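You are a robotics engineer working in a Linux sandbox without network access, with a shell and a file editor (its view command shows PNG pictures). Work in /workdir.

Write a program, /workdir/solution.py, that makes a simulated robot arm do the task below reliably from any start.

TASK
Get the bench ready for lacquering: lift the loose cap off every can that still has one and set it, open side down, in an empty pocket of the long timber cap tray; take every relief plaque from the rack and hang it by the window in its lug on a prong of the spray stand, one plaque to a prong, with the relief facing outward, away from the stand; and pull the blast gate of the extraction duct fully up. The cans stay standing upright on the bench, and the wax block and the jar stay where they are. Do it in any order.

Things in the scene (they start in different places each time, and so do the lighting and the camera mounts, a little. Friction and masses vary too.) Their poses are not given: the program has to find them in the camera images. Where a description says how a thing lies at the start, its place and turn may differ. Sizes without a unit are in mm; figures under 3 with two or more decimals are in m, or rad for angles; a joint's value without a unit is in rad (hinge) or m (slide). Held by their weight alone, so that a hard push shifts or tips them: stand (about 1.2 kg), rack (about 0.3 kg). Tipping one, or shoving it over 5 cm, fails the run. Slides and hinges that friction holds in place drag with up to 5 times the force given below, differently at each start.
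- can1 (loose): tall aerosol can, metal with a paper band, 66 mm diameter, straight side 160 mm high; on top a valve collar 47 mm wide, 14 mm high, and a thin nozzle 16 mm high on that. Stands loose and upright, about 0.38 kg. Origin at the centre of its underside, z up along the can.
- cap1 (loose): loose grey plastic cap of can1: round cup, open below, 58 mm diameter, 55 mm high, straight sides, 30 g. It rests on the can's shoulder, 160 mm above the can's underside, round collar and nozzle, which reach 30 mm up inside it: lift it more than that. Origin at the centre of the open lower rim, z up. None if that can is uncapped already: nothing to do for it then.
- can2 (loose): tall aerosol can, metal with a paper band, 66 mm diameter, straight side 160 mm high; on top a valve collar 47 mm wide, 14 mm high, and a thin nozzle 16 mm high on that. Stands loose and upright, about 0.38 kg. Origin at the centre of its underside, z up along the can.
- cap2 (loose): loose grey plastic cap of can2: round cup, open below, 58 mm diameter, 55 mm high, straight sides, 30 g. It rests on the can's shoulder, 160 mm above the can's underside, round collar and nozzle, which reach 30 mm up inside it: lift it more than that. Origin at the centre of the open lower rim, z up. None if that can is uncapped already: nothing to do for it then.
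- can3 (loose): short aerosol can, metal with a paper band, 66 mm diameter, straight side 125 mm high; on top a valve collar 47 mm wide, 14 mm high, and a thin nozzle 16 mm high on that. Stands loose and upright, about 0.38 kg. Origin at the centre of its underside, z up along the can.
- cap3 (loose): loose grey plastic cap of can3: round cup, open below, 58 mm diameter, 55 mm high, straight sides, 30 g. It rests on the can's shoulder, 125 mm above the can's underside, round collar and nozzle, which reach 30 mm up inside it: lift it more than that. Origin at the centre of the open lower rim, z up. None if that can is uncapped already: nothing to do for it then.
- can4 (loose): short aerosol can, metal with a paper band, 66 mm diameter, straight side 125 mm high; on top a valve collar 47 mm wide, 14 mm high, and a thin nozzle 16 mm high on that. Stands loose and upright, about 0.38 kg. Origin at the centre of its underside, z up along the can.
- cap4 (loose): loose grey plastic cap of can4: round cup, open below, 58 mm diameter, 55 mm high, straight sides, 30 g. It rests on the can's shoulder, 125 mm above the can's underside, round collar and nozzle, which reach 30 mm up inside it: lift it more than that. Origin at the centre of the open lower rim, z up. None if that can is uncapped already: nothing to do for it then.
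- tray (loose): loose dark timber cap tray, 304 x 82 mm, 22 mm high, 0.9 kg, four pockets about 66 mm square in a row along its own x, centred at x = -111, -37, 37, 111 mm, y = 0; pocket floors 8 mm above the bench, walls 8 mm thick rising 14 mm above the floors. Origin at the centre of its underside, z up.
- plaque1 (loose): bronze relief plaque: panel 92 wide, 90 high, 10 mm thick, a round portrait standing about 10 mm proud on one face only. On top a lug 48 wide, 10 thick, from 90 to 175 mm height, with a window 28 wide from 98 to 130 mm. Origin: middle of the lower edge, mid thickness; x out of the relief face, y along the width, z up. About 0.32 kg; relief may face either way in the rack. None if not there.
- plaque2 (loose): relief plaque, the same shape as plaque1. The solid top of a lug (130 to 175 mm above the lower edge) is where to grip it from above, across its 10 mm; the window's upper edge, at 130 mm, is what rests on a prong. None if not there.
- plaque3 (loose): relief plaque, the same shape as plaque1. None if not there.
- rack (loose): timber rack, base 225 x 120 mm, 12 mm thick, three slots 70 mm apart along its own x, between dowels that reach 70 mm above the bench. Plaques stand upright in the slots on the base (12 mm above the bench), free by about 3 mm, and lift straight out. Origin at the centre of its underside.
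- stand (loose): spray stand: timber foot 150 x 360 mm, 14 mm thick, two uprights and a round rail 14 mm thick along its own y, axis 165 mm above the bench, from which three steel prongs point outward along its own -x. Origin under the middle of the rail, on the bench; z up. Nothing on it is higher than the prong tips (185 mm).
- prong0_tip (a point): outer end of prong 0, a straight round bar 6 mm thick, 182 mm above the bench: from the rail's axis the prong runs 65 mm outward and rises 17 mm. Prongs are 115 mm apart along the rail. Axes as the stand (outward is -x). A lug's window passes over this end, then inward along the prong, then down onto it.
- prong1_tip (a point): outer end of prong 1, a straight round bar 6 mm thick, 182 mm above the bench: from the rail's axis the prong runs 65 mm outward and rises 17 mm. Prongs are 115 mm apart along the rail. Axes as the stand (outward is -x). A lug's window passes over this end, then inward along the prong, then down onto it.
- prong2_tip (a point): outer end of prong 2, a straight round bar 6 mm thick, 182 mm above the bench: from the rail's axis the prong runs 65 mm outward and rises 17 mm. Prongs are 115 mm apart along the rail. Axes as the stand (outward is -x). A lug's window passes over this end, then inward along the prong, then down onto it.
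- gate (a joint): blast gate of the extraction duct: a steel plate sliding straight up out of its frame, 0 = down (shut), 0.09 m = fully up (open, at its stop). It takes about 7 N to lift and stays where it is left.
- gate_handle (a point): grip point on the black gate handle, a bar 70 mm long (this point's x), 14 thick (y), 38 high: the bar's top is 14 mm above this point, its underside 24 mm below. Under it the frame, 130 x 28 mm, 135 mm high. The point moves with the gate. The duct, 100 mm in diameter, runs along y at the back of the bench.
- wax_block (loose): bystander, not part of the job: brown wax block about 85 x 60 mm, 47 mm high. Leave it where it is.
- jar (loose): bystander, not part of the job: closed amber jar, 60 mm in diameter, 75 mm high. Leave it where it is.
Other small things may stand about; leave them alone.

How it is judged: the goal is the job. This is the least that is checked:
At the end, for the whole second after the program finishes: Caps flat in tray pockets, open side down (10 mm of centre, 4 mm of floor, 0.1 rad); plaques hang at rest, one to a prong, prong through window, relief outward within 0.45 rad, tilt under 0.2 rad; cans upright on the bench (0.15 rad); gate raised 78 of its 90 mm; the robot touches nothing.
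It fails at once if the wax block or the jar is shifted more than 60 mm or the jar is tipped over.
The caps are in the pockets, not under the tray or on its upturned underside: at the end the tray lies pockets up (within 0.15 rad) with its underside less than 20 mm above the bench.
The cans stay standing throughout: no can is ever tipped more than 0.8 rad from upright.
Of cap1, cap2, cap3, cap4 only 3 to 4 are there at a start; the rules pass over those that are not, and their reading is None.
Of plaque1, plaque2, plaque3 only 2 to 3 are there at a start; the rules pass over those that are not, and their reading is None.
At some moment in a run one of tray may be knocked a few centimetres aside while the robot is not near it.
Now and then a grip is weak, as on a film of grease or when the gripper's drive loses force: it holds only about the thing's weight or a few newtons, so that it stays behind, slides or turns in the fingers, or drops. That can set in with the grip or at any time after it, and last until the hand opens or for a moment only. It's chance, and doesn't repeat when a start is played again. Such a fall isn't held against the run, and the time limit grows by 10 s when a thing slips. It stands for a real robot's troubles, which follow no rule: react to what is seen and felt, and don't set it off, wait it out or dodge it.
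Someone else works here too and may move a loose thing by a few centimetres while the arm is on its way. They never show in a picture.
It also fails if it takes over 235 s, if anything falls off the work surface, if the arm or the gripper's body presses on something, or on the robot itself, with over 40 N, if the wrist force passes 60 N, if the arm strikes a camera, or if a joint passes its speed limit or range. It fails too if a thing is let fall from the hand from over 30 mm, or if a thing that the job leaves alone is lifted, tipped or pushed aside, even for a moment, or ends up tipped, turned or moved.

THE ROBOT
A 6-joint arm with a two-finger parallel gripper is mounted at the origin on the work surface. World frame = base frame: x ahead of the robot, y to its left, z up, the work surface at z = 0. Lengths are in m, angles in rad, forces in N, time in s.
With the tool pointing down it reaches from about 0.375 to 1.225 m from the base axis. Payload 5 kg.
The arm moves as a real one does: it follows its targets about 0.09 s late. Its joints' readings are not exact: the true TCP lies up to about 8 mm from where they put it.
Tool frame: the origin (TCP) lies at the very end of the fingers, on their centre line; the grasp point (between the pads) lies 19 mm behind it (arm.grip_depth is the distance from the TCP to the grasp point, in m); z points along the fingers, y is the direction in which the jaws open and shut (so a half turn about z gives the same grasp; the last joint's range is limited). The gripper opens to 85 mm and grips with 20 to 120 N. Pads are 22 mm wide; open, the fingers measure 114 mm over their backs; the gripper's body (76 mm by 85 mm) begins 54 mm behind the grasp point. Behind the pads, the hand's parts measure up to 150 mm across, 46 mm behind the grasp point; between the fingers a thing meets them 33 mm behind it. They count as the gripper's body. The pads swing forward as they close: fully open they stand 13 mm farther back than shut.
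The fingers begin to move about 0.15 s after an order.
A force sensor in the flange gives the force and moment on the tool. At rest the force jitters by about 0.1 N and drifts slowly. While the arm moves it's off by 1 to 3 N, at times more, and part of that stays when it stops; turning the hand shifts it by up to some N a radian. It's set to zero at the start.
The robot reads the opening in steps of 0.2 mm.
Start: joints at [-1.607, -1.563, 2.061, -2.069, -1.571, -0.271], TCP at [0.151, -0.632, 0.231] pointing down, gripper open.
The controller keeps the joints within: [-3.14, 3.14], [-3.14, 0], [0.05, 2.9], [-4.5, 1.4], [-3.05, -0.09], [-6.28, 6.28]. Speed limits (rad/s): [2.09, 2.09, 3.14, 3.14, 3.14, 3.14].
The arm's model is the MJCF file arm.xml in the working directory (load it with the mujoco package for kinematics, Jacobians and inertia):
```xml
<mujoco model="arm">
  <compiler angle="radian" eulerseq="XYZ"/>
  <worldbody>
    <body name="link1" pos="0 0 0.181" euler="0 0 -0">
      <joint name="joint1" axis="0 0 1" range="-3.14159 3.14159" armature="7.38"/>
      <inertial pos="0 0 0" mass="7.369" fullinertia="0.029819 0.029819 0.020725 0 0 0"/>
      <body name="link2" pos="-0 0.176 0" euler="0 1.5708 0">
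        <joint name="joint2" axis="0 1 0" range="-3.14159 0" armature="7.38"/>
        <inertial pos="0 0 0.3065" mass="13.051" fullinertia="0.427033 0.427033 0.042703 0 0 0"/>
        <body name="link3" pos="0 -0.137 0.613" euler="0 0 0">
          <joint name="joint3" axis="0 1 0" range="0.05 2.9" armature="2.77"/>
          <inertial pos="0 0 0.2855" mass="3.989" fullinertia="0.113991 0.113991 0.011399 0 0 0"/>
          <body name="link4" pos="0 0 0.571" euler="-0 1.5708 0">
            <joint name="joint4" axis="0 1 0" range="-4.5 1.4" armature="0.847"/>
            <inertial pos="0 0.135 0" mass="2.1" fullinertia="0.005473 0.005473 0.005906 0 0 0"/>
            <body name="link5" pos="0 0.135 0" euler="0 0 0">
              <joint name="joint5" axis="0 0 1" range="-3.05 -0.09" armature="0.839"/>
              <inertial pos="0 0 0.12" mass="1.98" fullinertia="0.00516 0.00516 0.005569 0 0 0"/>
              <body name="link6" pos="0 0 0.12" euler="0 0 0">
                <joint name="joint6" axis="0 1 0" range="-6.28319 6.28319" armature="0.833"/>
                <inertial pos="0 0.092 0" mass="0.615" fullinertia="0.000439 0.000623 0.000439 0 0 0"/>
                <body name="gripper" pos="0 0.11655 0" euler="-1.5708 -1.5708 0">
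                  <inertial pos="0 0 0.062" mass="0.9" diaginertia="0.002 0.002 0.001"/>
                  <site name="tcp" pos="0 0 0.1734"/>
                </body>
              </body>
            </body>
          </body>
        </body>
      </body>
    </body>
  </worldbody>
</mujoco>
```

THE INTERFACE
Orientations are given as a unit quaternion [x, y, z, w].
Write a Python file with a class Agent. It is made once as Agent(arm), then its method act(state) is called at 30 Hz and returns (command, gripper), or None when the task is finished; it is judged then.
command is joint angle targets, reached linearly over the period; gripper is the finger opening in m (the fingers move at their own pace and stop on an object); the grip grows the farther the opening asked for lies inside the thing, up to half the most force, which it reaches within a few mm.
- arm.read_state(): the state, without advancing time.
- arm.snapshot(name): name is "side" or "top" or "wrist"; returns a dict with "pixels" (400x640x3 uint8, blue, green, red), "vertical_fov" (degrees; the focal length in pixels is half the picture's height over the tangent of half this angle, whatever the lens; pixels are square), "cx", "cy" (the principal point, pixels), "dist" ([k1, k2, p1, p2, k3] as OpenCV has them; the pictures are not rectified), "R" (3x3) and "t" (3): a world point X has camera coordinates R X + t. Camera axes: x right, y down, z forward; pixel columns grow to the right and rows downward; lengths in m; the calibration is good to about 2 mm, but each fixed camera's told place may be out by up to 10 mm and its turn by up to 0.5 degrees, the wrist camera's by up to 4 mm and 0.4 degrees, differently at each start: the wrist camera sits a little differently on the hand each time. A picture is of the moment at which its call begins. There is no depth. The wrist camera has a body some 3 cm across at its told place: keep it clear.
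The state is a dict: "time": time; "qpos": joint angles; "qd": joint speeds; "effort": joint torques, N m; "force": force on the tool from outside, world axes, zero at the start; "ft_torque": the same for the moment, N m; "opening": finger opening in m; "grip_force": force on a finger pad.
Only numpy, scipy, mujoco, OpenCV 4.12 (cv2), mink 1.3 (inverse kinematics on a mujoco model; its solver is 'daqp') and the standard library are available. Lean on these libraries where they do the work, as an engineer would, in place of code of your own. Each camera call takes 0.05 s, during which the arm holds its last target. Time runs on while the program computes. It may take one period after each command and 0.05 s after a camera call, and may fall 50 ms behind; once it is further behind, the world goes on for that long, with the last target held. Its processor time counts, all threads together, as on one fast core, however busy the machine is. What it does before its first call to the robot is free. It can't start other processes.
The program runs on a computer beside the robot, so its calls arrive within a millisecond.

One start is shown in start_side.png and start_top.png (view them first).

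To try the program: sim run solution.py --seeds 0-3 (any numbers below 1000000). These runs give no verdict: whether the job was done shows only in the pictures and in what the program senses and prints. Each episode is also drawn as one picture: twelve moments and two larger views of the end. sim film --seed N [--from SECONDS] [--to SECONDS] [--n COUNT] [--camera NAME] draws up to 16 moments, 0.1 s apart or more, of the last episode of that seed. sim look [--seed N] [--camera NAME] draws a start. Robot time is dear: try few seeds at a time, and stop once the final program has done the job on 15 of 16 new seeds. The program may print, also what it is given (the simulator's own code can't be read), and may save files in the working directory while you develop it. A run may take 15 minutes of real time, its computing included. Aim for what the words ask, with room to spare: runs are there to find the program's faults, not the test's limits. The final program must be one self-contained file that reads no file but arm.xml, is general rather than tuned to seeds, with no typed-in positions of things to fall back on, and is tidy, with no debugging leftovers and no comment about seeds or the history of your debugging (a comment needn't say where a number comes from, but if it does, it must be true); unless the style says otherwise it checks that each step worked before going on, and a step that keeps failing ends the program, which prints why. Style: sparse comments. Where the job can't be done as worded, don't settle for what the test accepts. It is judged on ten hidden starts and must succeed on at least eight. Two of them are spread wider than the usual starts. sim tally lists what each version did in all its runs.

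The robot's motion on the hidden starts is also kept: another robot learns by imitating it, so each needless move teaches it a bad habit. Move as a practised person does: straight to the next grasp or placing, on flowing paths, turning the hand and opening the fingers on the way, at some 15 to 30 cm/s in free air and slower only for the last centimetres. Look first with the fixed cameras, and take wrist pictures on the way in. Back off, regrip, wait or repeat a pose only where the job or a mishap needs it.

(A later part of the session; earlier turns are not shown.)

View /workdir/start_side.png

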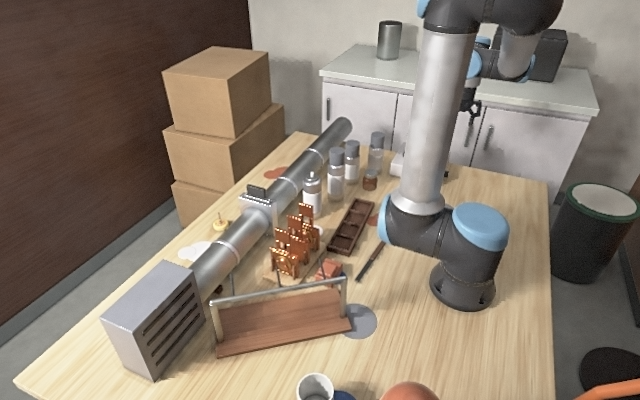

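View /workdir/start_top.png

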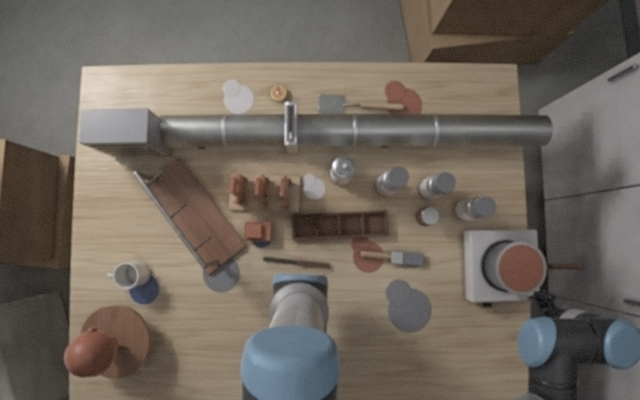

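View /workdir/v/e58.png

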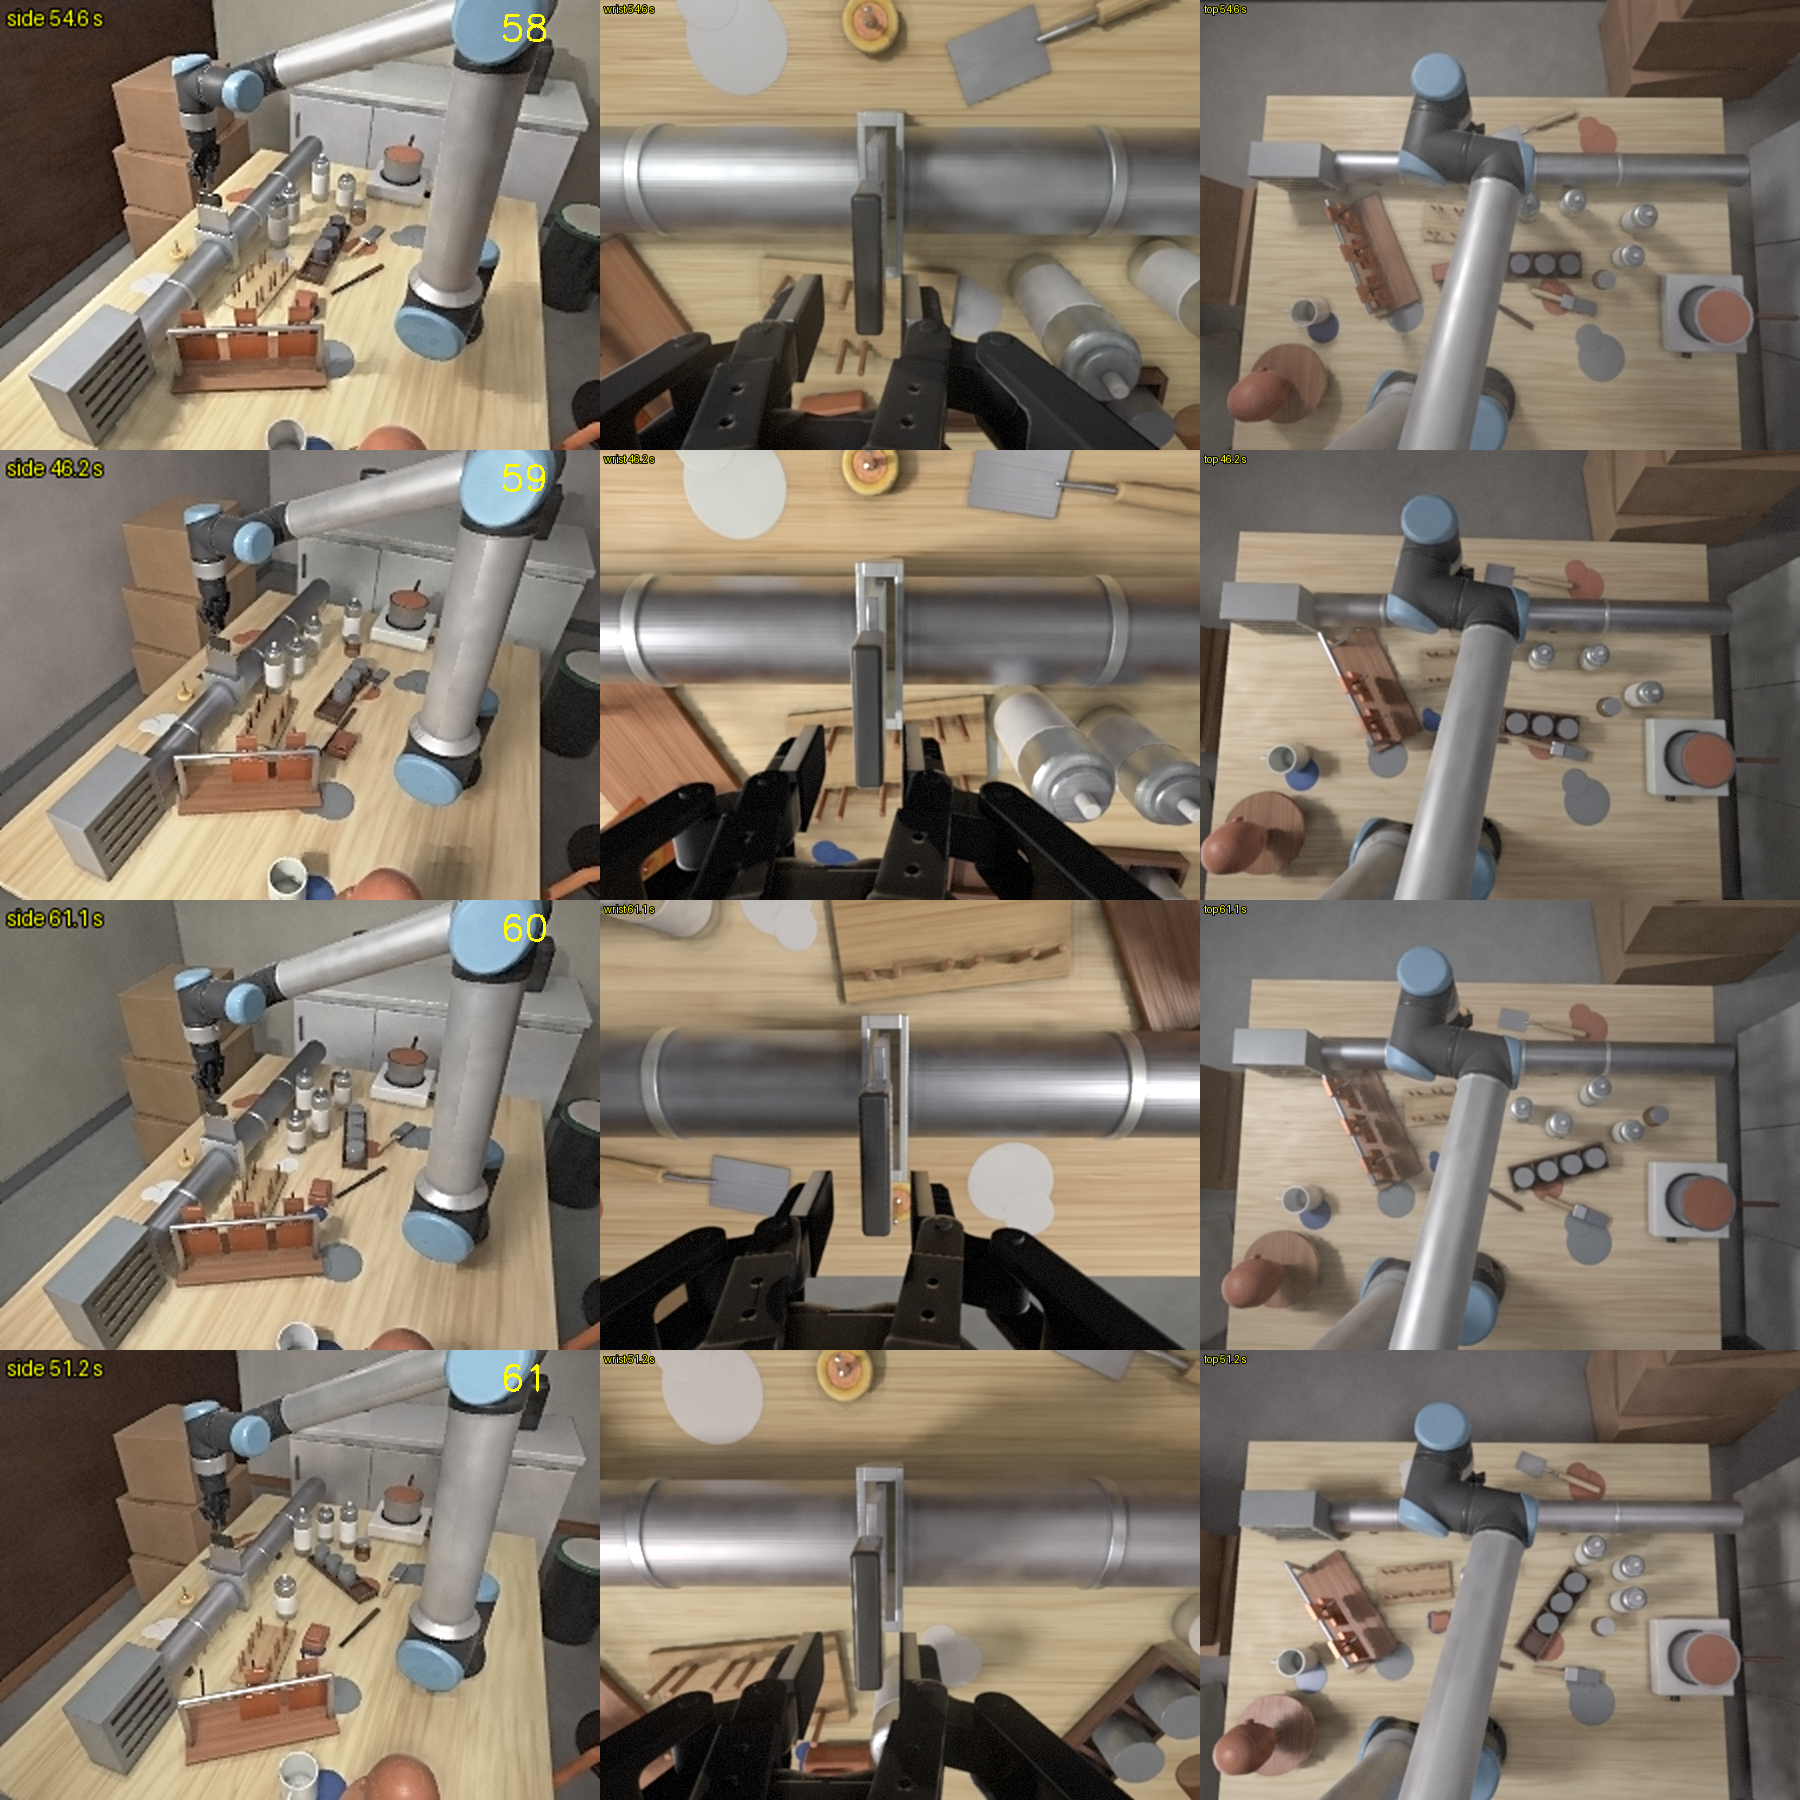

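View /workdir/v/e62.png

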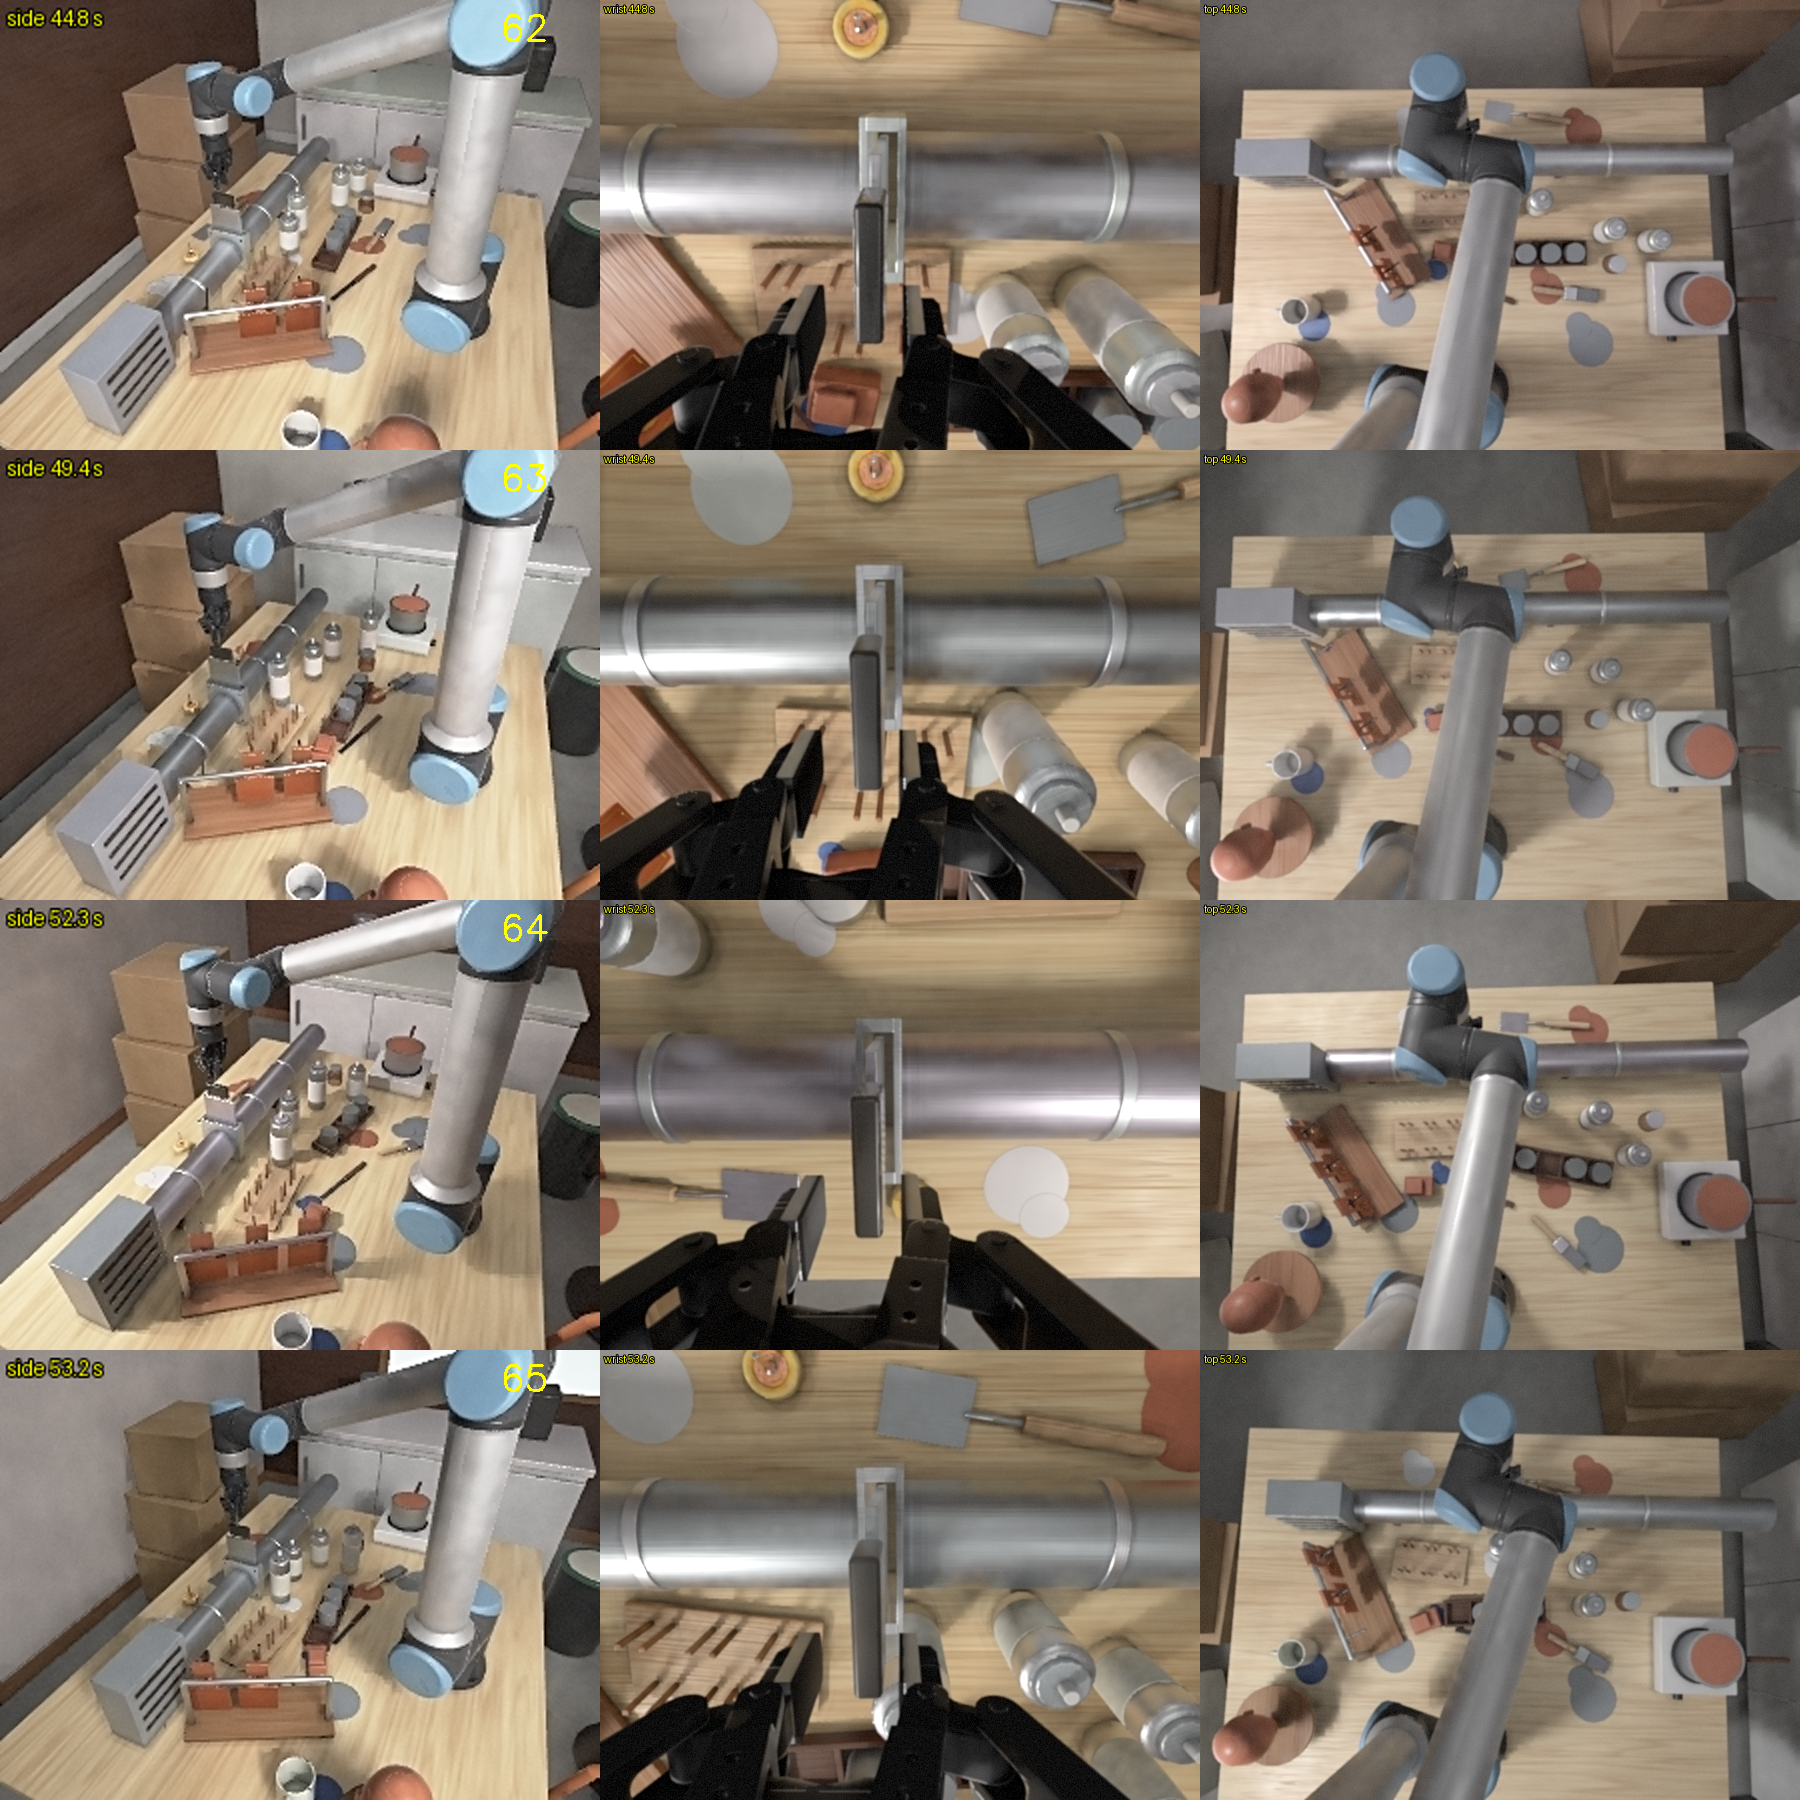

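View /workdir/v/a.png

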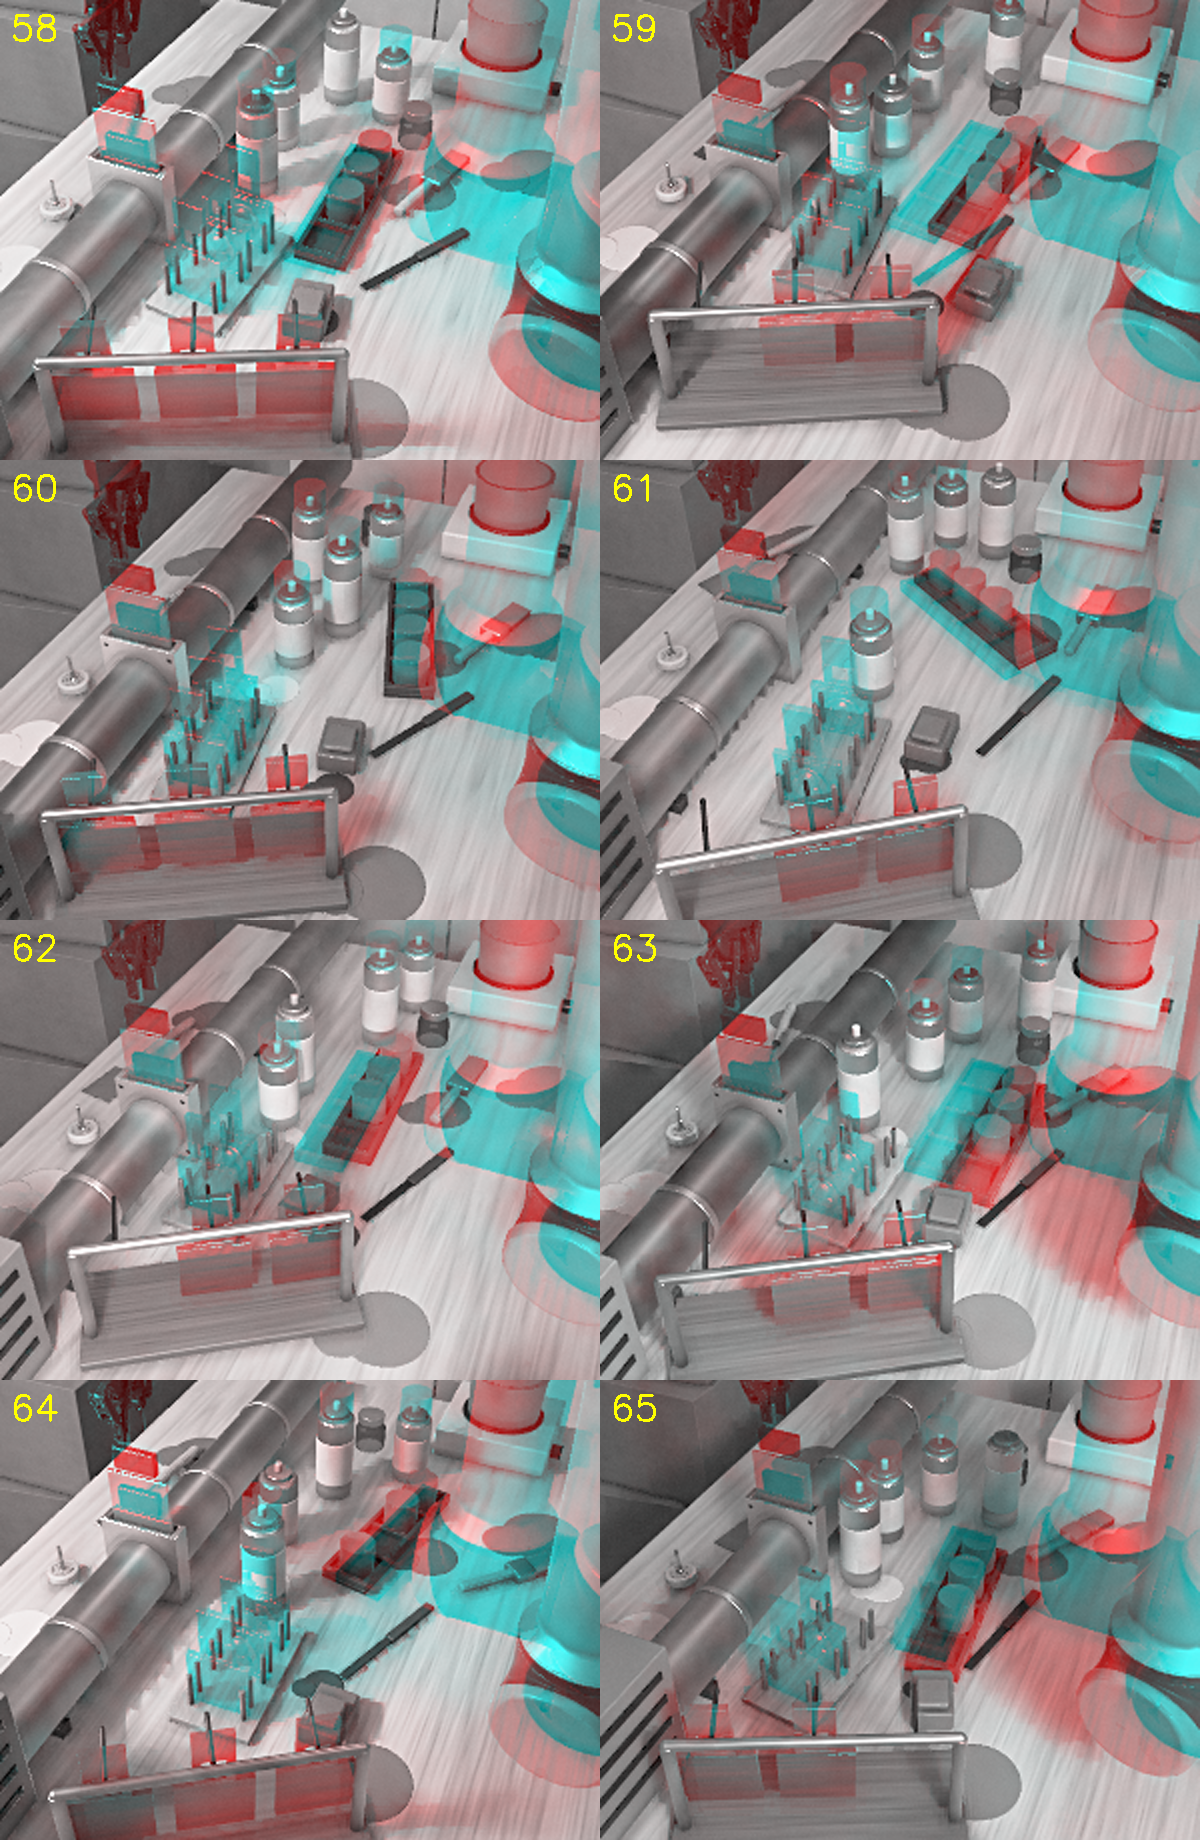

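```bash
cd /workdir && sim film --seed 59 --from 24.3 --to 25.2 --n 4 --camera side; sim film --seed 65 --from 6 --to 30 --n 16 --camera wrist; sim run trial.py --seeds 65
```

```text
picture: /workdir/pics/part_38_59.png
picture: /workdir/pics/part_39_65.png
seed 65: ran (48.17 s, 1.12 s of it while the program computed)
  peaks (forces smoothed over 0.04 s; joint_speed as a share of its limit): {'wrist_N': 19.77, 'joint_speed': 0.66}; upsets: ['tray was moved 23 mm at 5.9 s', 'tray knocked at 44.0 s']
  printed:
    log 70d3
      8.70 Trying to set a cap in the tray: the tray is not where it was seen
     10.78 Trying to set a cap in the tray: the tray is not where it was seen
     46.87 Done
seed 65 drawn, picture: /workdir/pics/film_174_65.png
1 run
```

View /workdir/pics/part_38_59.png

```bash
cd /workdir && python show.py 70d3 f 5.5 12; python show.py 70d3 i 6 12
```

View /workdir/v/a.png

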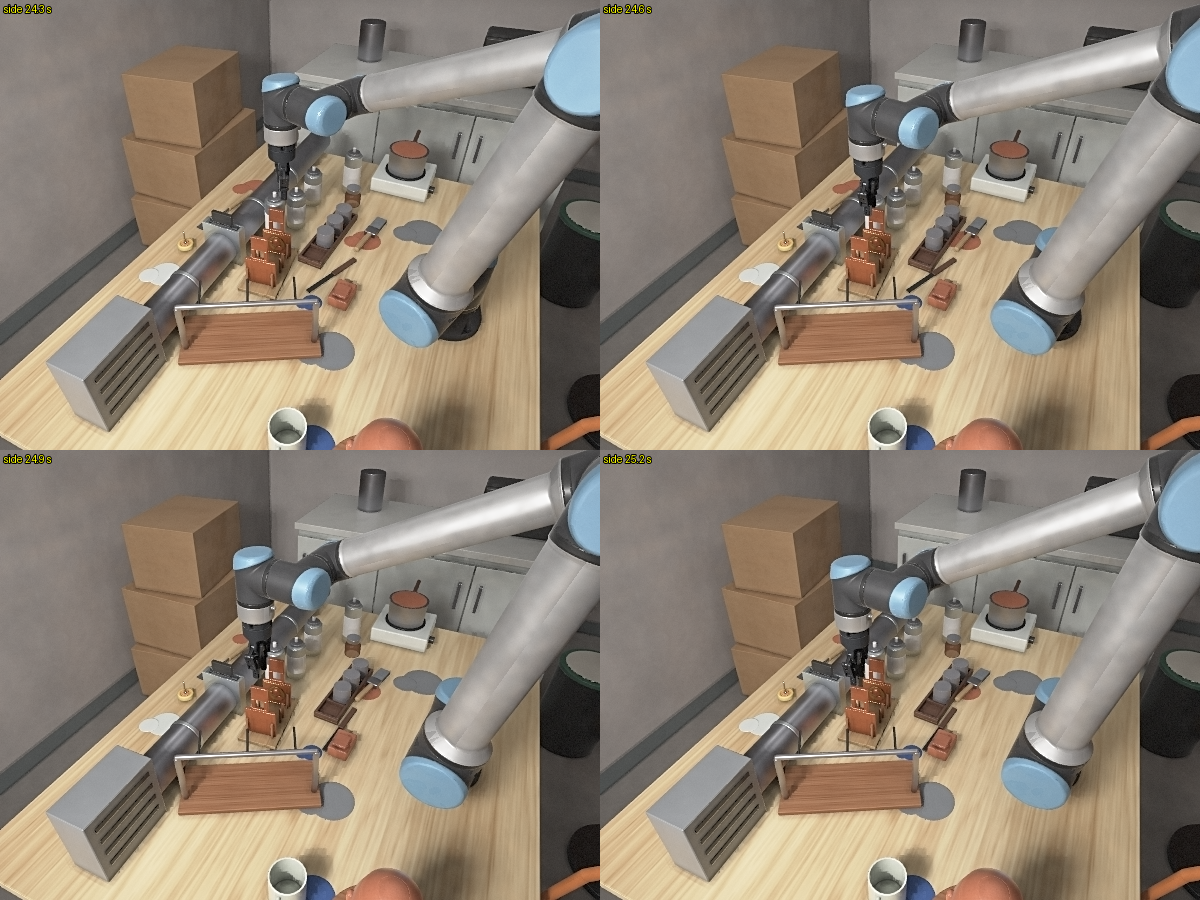

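```text
7 t=6.53 [ 427. -190.   70.] -2.25
     held CAP [  0.2   0.6 -16.5] tilt [-0.003  0.001] q0.72
     TRAY 11 [413.9 -67.4   3.7] 1.638 q0.54 d [ 0.  -0.1  0. ] 
     TRAY 11 [414.5 -75.4   3.6] 1.638 q0.57 d [ 0.1 -0.  -0.1] 
     TRAY 11 [413.4 -58.8   3.7] 1.638 q0.40 d [-0.1  0.6  0. ] 
     TRAY 11 [414.1 -65.5   3.6] 1.623 q0.58 d [ 1.3  0.9 -0. ] 
     TRAY 11 [414.7 -75.4   3.7] 1.623 q0.51 d [ 1.4 -1.   0. ] 
     TRAY 11 [414.  -57.5   3.7] 1.619 q0.42 d [1.7 0.9 0. ] 
     TRAY 11 [ 418.3 -141.4    3.8] 1.625 q0.42 d [ 0.8 -1.1  0.2] 
     TRAY 11 [ 418.7 -149.4    3.8] 1.624 q0.43 d [ 0.7 -1.1  0.1] 
     TRAY 11 [ 417.8 -132.8    3.7] 1.623 q0.26 d [ 0.8 -0.5  0.1] 
     TRAY 11 [412.3   6.4   3.7] 1.608 q0.53 d [-2.   0.6  0. ] 
     TRAY 11 [412.7  -1.8   3.7] 1.606 q0.40 d [-1.8  0.3 -0. ] 
     TRAY 11 [411.7  14.7   3.6] 1.610 q0.47 d [-2.5  0.9 -0. ] 
     TRAY 11 [413.8 -65.4   3.6] 1.637 q0.66 d [ 0.1 -0.1 -0. ] 
     TRAY 11 [414.3 -74.    3.6] 1.638 q0.34 d [ 0.1 -0.7 -0.1] 
     TRAY 11 [413.3 -57.2   3.6] 1.638 q0.50 d [-0.   0.2 -0. ] 
     TRAY 11 [ 418.8 -141.3    3.6] 1.632 q0.46 d [ 0.3 -0.  -0. ] 
     TRAY 11 [ 419.4 -149.3    3.6] 1.634 q0.49 d [ 0.4 -0.1 -0.1] 
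     TRAY 11 [ 418.2 -133.1    3.7] 1.630 q0.31 d [0.2 0.1 0. ] 
     TRAY 11 [408.9   7.1   3.6] 1.637 q0.57 d [-0.4  0.6 -0. ] 
     TRAY 11 [409.6  -1.2   3.6] 1.637 q0.47 d [-0.3  0.3 -0. ] 
     TRAY 11 [408.5  15.3   3.6] 1.636 q0.43 d [-0.3  0.8 -0. ] 
8 t=7.48 [ 422. -179.   66.] -2.25
     held CAP [  0.2   0.7 -16.5] tilt [-0.002  0.001] q0.69
     TRAY 11 [413.6 -65.3   3.6] 1.639 q0.67 d [-0.2  0.1 -0.1] 
     TRAY 11 [414.3 -74.1   3.6] 1.638 q0.70 d [-0.1 -0.7 -0.1] 
     TRAY 11 [413.1 -57.    3.6] 1.639 q0.50 d [-0.2  0.4 -0.1] 
9 t=7.93 [ 421. -182.   66.] -2.25
     held CAP [  0.3   0.7 -16.5] tilt [-0.003  0.001] q0.77
     TRAY 11 [413.8 -65.7   3.6] 1.637 q0.70 d [ 0.1  0.5 -0. ] 
     TRAY 11 [414.4 -74.8   3.6] 1.637 q0.69 d [ 0.1 -0.7 -0.1] 
     TRAY 11 [413.2 -57.5   3.6] 1.638 q0.52 d [-0.   0.7 -0.1] 
10 t=8.38 [ 421. -179.   66.] -2.25
     held CAP [  0.3   0.7 -16.5] tilt [-0.001  0.001] q0.72
     TRAY 11 [413.6 -65.3   3.6] 1.639 q0.67 d [-0.1  0.3 -0. ] 
     TRAY 11 [414.3 -74.1   3.6] 1.638 q0.71 d [ 0.  -0.5 -0.1] 
     TRAY 11 [413.2 -57.1   3.6] 1.638 q0.53 d [-0.1  0.6 -0.1] 
11 t=8.73 [ 420. -178.   65.] -2.25
     held CAP [  0.3   0.7 -16.5] tilt [-0.001  0.001] q0.73
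     TRAY 11 [413.6 -65.7   3.6] 1.639 q0.72 d [-0.2  0.4 -0. ] 
     TRAY 11 [414.3 -74.4   3.6] 1.638 q0.71 d [-0.  -0.3 -0.1] 
     TRAY 11 [413.2 -57.4   3.6] 1.638 q0.51 d [-0.1  0.7 -0.1] 
12 t=9.12 [ 421. -181.   67.] -2.25
     held CAP [  0.3   0.7 -16.5] tilt [-0.002  0.001] q0.72
     TRAY 11 [413.7 -65.3   3.6] 1.638 q0.66 d [ 0.   0.5 -0. ] 
     TRAY 11 [414.4 -74.3   3.7] 1.637 q0.67 d [ 0.2 -0.6  0. ] 
     TRAY 11 [413.1 -57.    3.6] 1.638 q0.52 d [ 0.   0.7 -0.1] 
13 t=9.57 [ 421. -183.   66.] -2.25
     held CAP [  0.3   0.7 -16.5] tilt [-0.002  0.001] q0.73
     TRAY 11 [413.8 -65.7   3.7] 1.637 q0.69 d [-0.1  0.7  0. ] 
     TRAY 11 [414.4 -74.9   3.6] 1.637 q0.68 d [ 0.  -0.5 -0.1] 
     TRAY 11 [413.2 -57.5   3.6] 1.637 q0.52 d [-0.1  0.9 -0.1] 
14 t=10.02 [ 421. -179.   66.] -2.25
     held CAP [  0.3   0.7 -16.6] tilt [-0.002  0.001] q0.70
     TRAY 11 [413.7 -65.3   3.7] 1.639 q0.68 d [-0.1  0.4  0. ] 
     TRAY 11 [414.3 -74.1   3.6] 1.639 q0.70 d [-0.  -0.5 -0. ] 
     TRAY 11 [413.1 -57.1   3.6] 1.639 q0.52 d [-0.1  0.6 -0.1] 
15 t=10.47 [ 421. -182.   66.] -2.25
     held CAP [  0.3   0.7 -16.6] tilt [-0.002  0.001] q0.72
     TRAY 11 [413.8 -65.7   3.6] 1.637 q0.69 d [ 0.1  0.5 -0. ] 
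     TRAY 11 [414.4 -74.8   3.6] 1.637 q0.68 d [ 0.1 -0.7 -0.1] 
     TRAY 11 [413.2 -57.5   3.6] 1.637 q0.50 d [ 0.   0.7 -0.1] 
16 t=10.82 [ 421. -183.   65.] -2.25
     held CAP [  0.3   0.7 -16.5] tilt [-0.002  0.001] q0.76
     TRAY 11 [413.8 -65.2   3.6] 1.637 q0.71 d [-0.   0.5 -0. ] 
     TRAY 11 [414.3 -74.4   3.5] 1.638 q0.69 d [ 0.  -0.8 -0.1] 
     TRAY 11 [413.1 -57.    3.6] 1.639 q0.51 d [-0.2  0.7 -0.1] 
17 t=11.13 [ 420. -176.   67.] -2.25
     held CAP [  0.3   0.7 -16.5] tilt [-0.001  0.001] q0.71
     TRAY 11 [413.6 -65.5   3.6] 1.639 q0.84 d [-0.2 -0.4 -0.1]
```

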